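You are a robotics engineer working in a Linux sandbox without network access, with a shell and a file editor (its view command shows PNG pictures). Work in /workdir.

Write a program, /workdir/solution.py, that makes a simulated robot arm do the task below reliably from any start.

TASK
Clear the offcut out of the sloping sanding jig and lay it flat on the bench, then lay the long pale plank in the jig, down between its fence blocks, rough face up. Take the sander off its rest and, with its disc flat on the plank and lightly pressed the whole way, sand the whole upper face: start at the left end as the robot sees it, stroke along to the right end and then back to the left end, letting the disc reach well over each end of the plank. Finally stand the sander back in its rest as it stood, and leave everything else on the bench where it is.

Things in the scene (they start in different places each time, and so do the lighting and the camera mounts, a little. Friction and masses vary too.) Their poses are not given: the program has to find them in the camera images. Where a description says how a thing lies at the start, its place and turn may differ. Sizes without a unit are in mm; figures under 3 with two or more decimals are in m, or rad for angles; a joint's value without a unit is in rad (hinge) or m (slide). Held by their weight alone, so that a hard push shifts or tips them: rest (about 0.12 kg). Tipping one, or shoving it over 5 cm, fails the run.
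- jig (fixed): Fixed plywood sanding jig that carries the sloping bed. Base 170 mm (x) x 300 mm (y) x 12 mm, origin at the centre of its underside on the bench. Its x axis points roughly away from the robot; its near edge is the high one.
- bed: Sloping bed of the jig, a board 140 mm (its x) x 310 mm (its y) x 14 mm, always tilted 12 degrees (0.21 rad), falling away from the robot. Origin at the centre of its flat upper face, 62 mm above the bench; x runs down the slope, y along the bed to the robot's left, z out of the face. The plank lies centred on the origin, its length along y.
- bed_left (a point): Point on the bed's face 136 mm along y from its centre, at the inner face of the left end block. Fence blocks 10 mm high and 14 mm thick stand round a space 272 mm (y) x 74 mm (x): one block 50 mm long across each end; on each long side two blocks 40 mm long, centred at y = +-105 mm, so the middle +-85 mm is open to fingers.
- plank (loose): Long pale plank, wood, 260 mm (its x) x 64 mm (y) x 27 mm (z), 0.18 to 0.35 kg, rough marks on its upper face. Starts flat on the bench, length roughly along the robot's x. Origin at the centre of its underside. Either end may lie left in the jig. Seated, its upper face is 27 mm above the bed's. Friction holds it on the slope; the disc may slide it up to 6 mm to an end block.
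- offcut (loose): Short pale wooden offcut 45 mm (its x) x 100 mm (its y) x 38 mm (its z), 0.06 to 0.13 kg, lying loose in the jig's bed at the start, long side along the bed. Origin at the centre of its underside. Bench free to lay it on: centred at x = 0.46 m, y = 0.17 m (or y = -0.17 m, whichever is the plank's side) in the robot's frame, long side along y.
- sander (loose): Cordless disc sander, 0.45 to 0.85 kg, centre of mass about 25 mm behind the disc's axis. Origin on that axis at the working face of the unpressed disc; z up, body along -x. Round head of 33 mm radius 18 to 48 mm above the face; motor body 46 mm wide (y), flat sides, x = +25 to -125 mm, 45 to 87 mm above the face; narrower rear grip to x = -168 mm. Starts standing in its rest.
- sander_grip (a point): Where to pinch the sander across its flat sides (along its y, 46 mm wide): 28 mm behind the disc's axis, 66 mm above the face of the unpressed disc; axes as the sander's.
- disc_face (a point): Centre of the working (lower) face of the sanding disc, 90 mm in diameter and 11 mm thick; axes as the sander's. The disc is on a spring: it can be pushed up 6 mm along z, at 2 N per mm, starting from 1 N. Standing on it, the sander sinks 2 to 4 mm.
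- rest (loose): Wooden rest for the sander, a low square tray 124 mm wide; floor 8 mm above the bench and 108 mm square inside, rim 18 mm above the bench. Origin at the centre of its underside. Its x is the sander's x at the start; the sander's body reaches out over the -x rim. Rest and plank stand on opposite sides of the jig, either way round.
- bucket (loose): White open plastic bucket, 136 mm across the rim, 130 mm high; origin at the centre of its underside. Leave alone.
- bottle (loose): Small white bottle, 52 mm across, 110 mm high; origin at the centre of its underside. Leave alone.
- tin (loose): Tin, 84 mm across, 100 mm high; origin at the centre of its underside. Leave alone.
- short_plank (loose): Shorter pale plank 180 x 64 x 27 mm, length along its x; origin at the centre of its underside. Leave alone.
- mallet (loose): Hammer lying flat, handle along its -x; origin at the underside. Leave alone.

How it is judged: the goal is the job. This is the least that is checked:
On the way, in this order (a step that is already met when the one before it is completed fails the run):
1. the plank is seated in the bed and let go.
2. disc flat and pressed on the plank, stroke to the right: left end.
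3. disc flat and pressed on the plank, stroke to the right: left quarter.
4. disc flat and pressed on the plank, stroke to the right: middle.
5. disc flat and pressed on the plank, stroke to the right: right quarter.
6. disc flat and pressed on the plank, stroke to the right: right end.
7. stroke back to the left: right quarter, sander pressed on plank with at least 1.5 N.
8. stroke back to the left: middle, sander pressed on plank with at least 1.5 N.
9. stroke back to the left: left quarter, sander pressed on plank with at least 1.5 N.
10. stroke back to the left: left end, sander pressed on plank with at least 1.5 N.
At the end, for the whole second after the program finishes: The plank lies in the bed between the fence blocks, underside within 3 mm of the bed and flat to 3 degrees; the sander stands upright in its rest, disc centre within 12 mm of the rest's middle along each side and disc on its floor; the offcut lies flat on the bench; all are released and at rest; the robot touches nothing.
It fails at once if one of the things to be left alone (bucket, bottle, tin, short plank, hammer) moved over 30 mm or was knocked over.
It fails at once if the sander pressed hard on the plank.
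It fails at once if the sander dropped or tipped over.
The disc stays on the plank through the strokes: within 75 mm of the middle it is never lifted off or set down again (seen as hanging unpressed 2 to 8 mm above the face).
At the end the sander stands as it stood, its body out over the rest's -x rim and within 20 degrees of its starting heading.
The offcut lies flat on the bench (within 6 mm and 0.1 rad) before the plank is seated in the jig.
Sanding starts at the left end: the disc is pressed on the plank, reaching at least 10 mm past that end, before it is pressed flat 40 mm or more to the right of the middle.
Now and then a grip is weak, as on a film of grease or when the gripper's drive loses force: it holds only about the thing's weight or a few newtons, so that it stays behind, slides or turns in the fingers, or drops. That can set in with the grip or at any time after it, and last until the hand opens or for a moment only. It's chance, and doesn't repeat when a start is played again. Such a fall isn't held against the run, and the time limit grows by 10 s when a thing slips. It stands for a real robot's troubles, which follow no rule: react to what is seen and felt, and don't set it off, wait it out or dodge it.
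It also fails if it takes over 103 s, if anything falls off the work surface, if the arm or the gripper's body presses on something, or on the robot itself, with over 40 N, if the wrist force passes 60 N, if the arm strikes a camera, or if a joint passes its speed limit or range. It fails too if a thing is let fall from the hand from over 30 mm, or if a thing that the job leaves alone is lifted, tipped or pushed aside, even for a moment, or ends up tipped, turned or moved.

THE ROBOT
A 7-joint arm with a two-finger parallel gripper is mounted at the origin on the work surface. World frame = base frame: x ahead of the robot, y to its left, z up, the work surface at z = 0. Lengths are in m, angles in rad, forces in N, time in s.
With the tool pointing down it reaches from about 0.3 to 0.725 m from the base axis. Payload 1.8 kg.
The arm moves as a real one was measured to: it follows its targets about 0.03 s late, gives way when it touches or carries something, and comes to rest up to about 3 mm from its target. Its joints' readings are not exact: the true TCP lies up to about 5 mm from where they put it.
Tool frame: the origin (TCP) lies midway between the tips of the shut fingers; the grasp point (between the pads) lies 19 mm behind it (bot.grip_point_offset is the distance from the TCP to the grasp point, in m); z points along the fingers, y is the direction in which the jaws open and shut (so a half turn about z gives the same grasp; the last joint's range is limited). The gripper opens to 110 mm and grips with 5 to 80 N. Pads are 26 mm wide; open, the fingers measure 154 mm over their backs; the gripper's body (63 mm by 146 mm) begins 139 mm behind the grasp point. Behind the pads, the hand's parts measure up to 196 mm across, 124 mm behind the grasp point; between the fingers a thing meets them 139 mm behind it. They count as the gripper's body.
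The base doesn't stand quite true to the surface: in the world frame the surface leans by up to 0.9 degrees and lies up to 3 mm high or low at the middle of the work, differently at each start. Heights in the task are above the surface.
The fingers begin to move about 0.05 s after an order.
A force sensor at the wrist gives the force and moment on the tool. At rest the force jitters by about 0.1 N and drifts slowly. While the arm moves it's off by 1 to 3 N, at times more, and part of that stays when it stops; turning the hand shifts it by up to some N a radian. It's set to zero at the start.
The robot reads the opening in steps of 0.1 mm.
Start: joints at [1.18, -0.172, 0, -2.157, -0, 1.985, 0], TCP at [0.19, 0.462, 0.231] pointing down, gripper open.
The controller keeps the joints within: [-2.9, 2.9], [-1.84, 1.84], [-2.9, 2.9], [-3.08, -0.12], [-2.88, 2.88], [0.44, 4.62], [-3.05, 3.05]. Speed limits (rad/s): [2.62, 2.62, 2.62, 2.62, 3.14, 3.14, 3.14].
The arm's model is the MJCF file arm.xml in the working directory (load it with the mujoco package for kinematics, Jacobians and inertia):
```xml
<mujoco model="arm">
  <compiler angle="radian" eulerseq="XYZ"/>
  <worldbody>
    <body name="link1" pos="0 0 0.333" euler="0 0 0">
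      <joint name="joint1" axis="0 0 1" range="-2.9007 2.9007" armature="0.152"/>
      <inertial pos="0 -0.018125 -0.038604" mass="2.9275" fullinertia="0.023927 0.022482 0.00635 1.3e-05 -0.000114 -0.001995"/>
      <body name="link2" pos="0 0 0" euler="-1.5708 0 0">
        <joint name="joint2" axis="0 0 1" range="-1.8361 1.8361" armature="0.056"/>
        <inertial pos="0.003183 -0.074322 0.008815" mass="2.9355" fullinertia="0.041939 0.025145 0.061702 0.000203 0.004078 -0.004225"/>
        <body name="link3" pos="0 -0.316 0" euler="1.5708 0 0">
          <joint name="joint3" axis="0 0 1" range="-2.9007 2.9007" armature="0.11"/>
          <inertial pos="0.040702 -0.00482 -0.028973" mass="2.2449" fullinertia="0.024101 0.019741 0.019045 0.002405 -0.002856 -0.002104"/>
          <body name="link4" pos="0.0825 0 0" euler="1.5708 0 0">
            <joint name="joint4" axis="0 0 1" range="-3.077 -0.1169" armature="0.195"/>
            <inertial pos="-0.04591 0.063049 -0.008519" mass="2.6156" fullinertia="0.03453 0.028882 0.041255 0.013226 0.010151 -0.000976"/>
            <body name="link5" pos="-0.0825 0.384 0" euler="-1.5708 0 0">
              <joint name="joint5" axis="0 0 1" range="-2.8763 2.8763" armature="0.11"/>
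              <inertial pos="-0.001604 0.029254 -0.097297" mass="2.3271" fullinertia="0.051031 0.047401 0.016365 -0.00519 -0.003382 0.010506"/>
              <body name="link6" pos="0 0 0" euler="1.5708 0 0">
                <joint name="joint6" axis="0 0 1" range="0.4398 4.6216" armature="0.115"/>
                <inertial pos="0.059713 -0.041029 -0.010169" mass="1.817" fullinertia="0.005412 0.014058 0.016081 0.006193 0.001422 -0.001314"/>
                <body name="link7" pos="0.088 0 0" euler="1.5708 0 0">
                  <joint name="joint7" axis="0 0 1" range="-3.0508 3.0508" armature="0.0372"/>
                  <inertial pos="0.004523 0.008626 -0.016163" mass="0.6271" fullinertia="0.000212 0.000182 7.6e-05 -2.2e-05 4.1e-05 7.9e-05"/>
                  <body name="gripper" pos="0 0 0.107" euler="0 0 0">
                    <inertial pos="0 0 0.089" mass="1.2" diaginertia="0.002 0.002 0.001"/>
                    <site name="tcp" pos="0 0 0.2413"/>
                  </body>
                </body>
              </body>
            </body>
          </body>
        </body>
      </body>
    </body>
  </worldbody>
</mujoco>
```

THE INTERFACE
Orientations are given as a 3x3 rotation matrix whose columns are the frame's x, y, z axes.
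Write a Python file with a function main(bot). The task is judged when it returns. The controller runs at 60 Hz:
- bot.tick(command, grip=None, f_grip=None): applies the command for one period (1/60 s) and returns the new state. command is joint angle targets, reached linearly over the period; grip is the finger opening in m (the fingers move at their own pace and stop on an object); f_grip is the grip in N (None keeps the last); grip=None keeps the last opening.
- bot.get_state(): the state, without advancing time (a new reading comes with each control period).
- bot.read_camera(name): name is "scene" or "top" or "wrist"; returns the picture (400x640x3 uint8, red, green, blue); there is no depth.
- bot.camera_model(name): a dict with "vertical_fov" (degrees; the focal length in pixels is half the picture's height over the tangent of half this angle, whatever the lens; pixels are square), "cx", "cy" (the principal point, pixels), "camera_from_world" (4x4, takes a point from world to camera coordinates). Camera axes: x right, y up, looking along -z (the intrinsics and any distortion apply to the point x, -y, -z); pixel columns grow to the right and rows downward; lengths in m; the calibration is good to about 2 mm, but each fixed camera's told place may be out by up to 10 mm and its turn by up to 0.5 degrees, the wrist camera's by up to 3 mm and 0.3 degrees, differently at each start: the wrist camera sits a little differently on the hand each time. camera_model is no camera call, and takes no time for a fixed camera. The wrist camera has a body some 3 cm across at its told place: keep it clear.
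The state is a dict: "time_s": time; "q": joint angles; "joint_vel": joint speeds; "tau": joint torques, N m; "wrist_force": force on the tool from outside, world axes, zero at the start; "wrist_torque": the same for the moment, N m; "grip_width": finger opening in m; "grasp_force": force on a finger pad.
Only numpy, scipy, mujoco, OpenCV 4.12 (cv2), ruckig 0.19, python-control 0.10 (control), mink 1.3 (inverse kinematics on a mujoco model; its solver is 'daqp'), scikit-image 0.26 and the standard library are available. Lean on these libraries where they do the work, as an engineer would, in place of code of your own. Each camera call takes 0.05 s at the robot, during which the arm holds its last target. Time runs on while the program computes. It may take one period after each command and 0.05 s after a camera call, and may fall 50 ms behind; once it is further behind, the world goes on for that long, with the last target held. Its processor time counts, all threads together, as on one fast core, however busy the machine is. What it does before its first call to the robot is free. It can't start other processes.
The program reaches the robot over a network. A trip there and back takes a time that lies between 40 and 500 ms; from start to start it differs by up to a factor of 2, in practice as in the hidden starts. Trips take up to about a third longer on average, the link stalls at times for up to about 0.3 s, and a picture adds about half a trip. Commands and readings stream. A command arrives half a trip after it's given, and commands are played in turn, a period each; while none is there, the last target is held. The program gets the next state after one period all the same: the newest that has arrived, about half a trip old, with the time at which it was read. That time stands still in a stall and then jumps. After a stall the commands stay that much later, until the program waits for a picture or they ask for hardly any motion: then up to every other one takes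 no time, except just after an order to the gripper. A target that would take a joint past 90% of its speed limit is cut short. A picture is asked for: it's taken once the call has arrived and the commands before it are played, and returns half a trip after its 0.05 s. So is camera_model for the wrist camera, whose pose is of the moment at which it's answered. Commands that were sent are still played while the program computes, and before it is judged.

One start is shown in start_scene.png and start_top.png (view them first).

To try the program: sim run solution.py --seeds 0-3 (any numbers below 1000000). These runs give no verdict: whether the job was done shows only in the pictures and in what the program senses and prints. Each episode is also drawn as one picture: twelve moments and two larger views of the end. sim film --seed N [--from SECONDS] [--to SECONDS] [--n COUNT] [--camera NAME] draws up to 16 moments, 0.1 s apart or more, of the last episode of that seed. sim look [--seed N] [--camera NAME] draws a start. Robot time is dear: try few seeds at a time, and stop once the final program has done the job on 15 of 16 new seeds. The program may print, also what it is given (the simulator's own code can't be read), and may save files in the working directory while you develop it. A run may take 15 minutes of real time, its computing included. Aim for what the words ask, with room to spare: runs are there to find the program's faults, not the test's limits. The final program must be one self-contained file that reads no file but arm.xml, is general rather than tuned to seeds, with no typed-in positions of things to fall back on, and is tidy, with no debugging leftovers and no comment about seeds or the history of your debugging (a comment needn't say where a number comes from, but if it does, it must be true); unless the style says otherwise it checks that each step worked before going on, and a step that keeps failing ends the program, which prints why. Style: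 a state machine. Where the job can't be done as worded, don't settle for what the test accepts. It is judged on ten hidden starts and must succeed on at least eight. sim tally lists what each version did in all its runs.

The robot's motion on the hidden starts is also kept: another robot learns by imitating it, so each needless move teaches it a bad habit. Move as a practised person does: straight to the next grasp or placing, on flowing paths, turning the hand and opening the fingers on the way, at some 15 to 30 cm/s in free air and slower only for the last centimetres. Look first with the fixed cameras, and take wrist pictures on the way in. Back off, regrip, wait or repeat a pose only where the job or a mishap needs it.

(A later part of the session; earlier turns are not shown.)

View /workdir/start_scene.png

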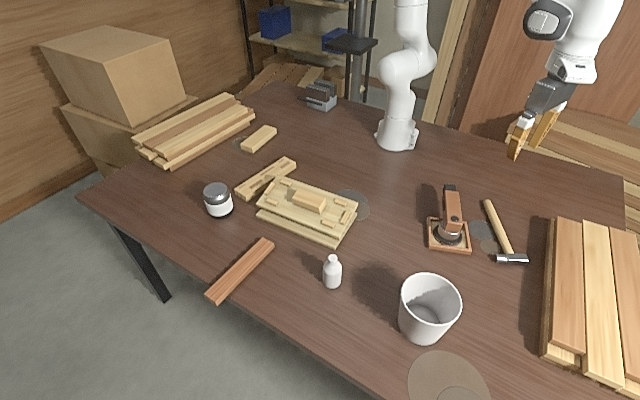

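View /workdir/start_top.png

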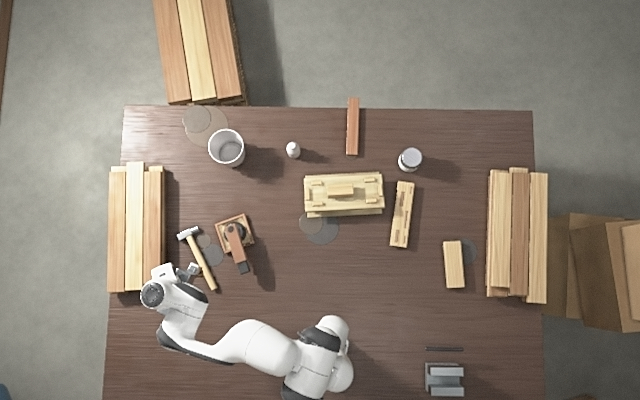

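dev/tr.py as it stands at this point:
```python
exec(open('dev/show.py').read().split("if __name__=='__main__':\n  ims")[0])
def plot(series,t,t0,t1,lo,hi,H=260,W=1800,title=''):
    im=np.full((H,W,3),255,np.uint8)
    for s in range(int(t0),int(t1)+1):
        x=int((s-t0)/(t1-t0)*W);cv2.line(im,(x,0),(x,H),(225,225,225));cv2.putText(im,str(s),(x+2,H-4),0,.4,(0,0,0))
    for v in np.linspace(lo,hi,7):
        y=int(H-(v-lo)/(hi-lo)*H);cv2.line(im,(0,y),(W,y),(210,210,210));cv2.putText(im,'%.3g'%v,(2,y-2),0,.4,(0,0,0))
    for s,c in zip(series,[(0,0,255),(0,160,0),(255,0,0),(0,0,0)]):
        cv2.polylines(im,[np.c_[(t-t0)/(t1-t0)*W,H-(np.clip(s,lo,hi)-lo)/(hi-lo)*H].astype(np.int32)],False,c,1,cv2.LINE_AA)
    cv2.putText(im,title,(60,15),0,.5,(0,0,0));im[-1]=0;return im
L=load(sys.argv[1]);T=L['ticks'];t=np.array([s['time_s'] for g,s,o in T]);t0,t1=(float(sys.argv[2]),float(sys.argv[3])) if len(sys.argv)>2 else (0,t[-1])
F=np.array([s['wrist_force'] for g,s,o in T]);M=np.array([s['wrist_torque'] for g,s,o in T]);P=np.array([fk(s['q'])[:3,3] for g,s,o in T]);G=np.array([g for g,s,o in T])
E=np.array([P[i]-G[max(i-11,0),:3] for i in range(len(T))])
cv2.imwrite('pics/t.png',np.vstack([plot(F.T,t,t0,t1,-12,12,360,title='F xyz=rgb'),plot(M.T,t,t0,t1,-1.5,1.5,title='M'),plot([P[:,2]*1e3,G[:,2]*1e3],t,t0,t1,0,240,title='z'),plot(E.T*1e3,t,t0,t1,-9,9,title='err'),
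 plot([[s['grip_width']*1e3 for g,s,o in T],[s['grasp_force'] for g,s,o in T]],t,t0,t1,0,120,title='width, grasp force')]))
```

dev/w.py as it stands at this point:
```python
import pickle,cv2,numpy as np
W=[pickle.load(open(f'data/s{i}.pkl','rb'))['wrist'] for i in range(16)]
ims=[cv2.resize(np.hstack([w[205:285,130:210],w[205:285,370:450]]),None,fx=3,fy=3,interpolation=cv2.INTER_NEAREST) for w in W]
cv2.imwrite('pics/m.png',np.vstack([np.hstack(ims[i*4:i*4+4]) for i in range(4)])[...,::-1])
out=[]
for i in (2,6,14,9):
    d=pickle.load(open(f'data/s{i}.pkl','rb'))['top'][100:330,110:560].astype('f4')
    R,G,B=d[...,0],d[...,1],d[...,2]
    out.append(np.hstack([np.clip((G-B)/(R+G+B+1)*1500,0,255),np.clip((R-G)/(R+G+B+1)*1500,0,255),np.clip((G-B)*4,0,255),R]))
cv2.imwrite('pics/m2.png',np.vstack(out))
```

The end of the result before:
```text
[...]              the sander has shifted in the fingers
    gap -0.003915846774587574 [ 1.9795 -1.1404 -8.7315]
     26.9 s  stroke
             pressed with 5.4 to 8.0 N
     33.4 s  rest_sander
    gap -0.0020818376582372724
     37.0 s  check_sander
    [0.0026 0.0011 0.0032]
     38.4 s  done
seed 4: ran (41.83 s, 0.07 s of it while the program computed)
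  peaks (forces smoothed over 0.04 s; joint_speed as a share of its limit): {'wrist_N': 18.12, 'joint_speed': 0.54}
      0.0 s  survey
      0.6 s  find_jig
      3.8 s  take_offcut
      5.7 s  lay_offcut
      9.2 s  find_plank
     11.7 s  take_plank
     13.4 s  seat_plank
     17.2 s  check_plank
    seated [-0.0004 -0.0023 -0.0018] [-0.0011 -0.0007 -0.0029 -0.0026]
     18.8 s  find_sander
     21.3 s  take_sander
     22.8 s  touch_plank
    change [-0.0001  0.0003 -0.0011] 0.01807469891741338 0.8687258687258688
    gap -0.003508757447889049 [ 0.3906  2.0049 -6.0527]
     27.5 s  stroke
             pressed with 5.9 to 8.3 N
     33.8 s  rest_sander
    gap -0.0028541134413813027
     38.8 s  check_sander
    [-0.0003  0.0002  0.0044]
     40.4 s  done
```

```bash
cd /workdir; cat > dev/ih.py <<'E'
exec(open('dev/show.py').read().split("if __name__=='__main__':\n  ims")[0])
ims=[]
for s in sys.argv[1:]:
    L=load(s);F=[f for f in L['fits'] if f[1]=='SANDER' and f[2][2,3]>.06]
    if not F: continue
    k,n,g,T,su=F[0];v=view(L['pics'][k])
    out=[]
    for a,z in ((0,0),(.05,0),(-.05,0),(0,.004),(0,-.004)):
        f=v.locate(SANDER,g@pose(z=.06+z)@pose(turn=(0,a,0))@pose(z=-.06),(.012,.003),0,PINCHED,heights=(0,));c=inv(g)@f.pose
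        out.append('%5.1f %5.1f %5.1fd %.2f'%(c[0,3]*1e3,c[2,3]*1e3,np.degrees(c[0,2]),f.support))
        if len(out)==1:f0=f
    print(s,' | '.join(out))
    ims.append(draw(v,[(SANDER,f0.pose)],3)[230:830,620:1220])
while len(ims)%3: ims.append(ims[0]*0)
cv2.imwrite('pics/m.png',np.vstack([np.hstack(ims[i:i+3]) for i in range(0,min(len(ims),9),3)])[...,::-1])
E
python dev/ih.py 0 1 2 3 4 6; python dev/tr.py 3 20 38
```

View /workdir/pics/m.png

View /workdir/pics/t.png

```text
0  -1.3  -4.1   0.4d 0.82 |  -1.3  -4.2   0.5d 0.83 |   0.2  -2.9  -0.3d 0.63 |  -1.3  -4.1   0.4d 0.82 |  -1.3  -4.3   0.4d 0.82
1   1.1  -2.1  -0.7d 0.87 |  -1.6  -2.8   0.9d 0.71 |   1.1  -2.3  -0.8d 0.87 |   1.1  -2.1  -0.7d 0.88 |   1.1  -2.3  -0.7d 0.86
2  -1.5  -2.7  -2.6d 0.72 |  -5.3  -3.9   1.8d 0.60 |  -1.5  -2.5  -2.5d 0.75 |  -1.5  -2.3  -2.5d 0.72 |  -1.5  -2.8  -2.6d 0.71
3   1.3  -1.0  -2.5d 0.84 |   0.8  -2.8   1.3d 0.67 |   1.3  -0.9  -2.4d 0.86 |   1.3  -0.8  -2.5d 0.85 |   1.3  -1.0  -2.5d 0.85
4  -0.1  -1.1  -1.0d 0.87 |  -3.3  -3.1   0.7d 0.81 |  -0.1  -1.0  -1.0d 0.85 |  -0.1  -0.9  -1.0d 0.84 |  -0.1  -1.3  -1.1d 0.87
6  -0.0   1.2  -1.1d 0.90 |  -0.6  -1.4   2.6d 0.70 |   0.0   1.3  -1.2d 0.90 |  -0.0   1.4  -1.1d 0.89 |  -0.0   1.1  -1.1d 0.90
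```

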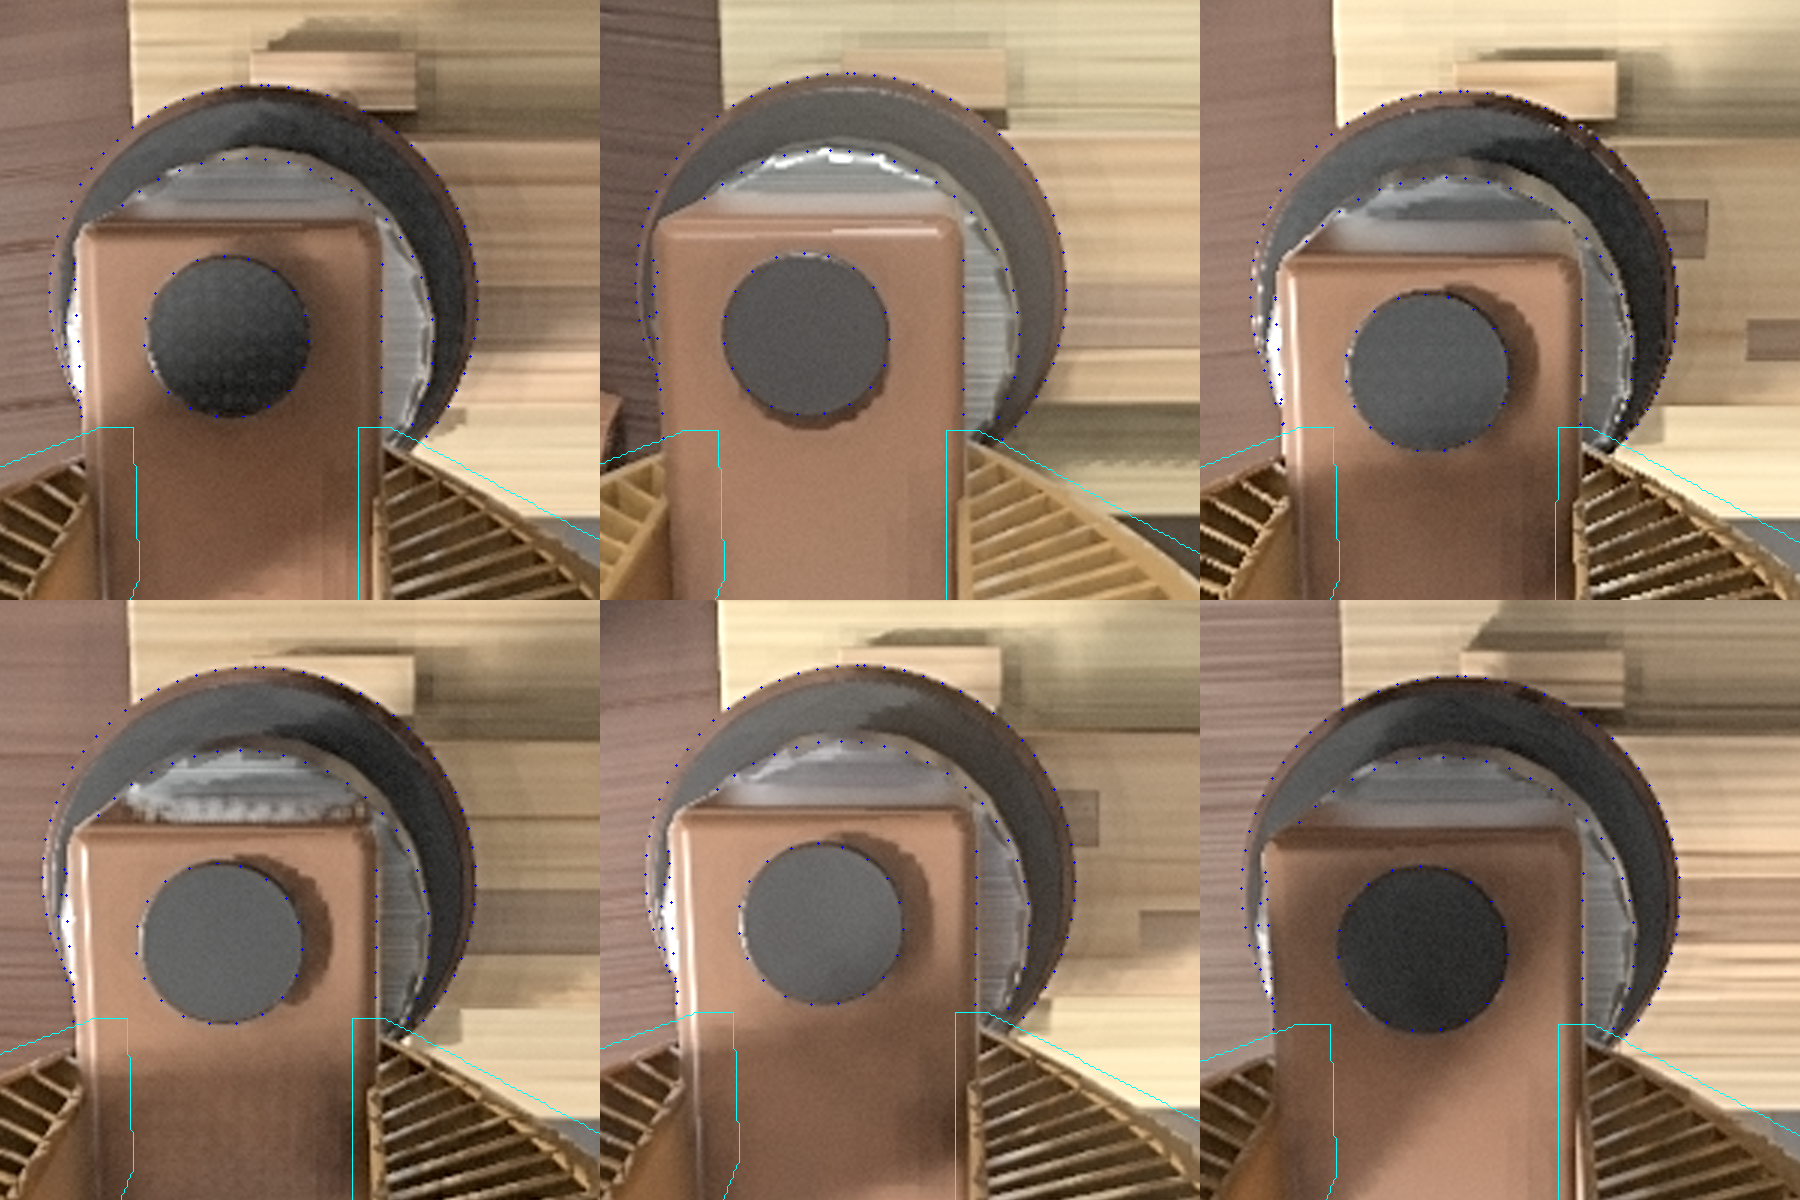

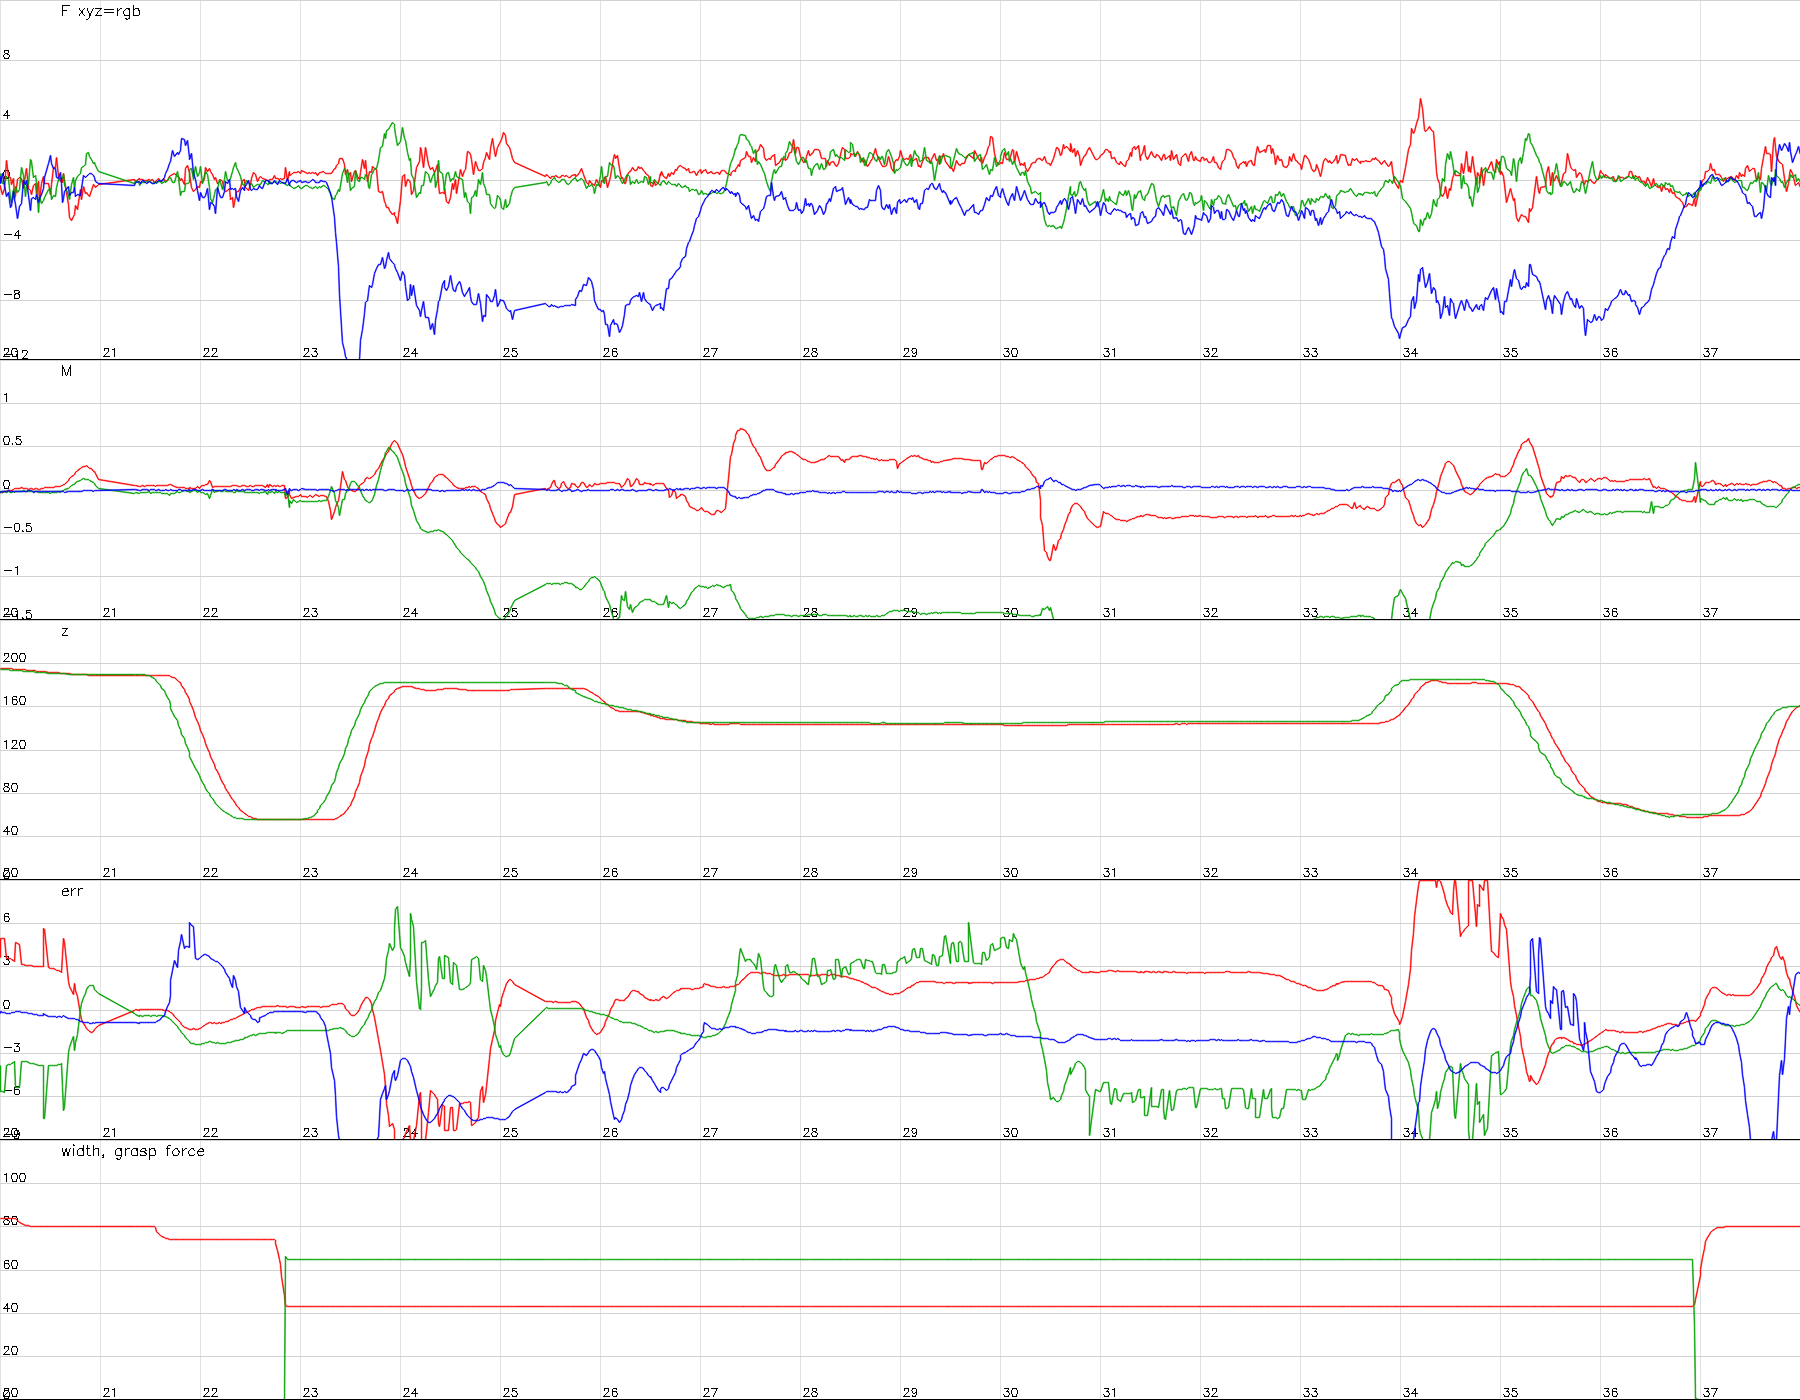

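```bash
cd /workdir; cat > dev/cop.py <<'E'
exec(open('dev/show.py').read().split("if __name__=='__main__':\n  ims")[0])
import re
for s in sys.argv[1:]:
    L=load(s);F=[f for f in L['fits'] if f[1]=='SANDER']
    o=[]
    for k,n,g,T,su in (F[0],F[-1]):
        f=view(L['pics'][k]).refine(SANDER,T,(.02,.02,.01,.005,.1,.1),reaches=(3,3,2,2));o.append(np.degrees(-np.arcsin(f.pose[2,0])))
    ih=[f for f in F if f[2][2,3]>.06][0];p=L['pics'][ih[0]]
    t0=[float(l.split()[0]) for l in L['out'] if l.endswith(' stroke')][-1]
    T=[(g,st) for g,st,_ in L['ticks'] if t0+.8<st['time_s']<t0+6];bed=[f for f in L['fits'] if f[1]=='BED'];R=bed[-1][3][:3,:3]
    M0=np.mean([st['wrist_torque'] for g,st,_ in L['ticks'][p['n']:p['n']+8]],0);F0=np.mean([st['wrist_force'] for g,st,_ in L['ticks'][p['n']:p['n']+8]],0)
    M=np.array([(st['wrist_torque']-M0)@R for g,st in T]);Ff=np.array([(st['wrist_force']-F0)@R for g,st in T])
    rel=inv(bed[-1][3])@fk(T[50][1]['q'])@inv(p['hand'])@ih[3]
    print(s,'pitch in rest',np.array(o),'bed',np.degrees([-np.arcsin(b[3][2,0]) for b in bed]),'W %.1f'%F0[2],'My',np.array([m.mean() for m in np.array_split(M[:,1],6)]),'F',Ff.mean(0),'vision pitch in stroke %.1f roll %.1f'%(np.degrees(rel[0,2]),np.degrees(rel[1,2])))
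E
python dev/cop.py 0 1 2 3 4 6
```

```text
0 pitch in rest [-1.39 -1.28] bed [12.03 12.06] W -5.8 My [-0.36 -0.33 -0.34 -0.26 -0.26 -0.22] F [-0.31  0.26  6.83] vision pitch in stroke 0.2 roll -0.3
1 pitch in rest [-0.29 -0.35] bed [12.37 12.42] W -6.6 My [-0.27 -0.27 -0.14 -0.18 -0.21 -0.2 ] F [ 0.2  -0.25  6.49] vision pitch in stroke -0.9 roll -0.2
Traceback (most recent call last):
  File "/workdir/dev/cop.py", line 9, in <module>
    t0=[float(l.split()[0]) for l in L['out'] if l.endswith(' stroke')][-1]
       ~~~~~~~~~~~~~~~~~~~~~~~~~~~~~~~~~~~~~~~~~~~~~~~~~~~~~~~~~~~~~~~~^^^^
IndexError: list index out of range
```

```bash
cd /workdir; sed -i "s/    t0=\[float.*/    t0=([float(l.split()[0]) for l in L['out'] if l.endswith(' stroke')] or [float(l.split()[0])-6.5 for l in L['out'] if l.endswith('rest_sander')])[-1]/" dev/cop.py; python dev/cop.py 0 1 2 3 4 6
```

```text
0 pitch in rest [-1.39 -1.28] bed [12.03 12.06] W -5.8 My [-0.36 -0.33 -0.34 -0.26 -0.26 -0.22] F [-0.31  0.26  6.83] vision pitch in stroke 0.2 roll -0.3
1 pitch in rest [-0.29 -0.35] bed [12.37 12.42] W -6.6 My [-0.27 -0.27 -0.14 -0.18 -0.21 -0.2 ] F [ 0.2  -0.25  6.49] vision pitch in stroke -0.9 roll -0.2
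2 pitch in rest [-1.55 -1.45] bed [11.75 11.96] W -6.7 My [ 0.05  0.03  0.04 -0.   -0.06 -0.04] F [ 0.12 -0.17  6.58] vision pitch in stroke -0.6 roll 0.1
3 pitch in rest [-2.18 -2.25] bed [11.56 11.34] W -8.4 My [-0.38 -0.35 -0.35 -0.42 -0.43 -0.43] F [-0.08  0.03  6.71] vision pitch in stroke -0.2 roll -0.1
4 pitch in rest [-0.91 -0.95] bed [12.31 12.36] W -5.6 My [-0.18 -0.18 -0.17 -0.08 -0.09 -0.06] F [ 0.13 -0.2   6.23] vision pitch in stroke -1.2 roll -0.1
6 pitch in rest [-0.6  -0.57] bed [12.23 12.21] W -5.1 My [ 0.01 -0.    0.03 -0.08 -0.13 -0.12] F [-0.09 -0.07  6.67] vision pitch in stroke -0.9 roll -0.1
```

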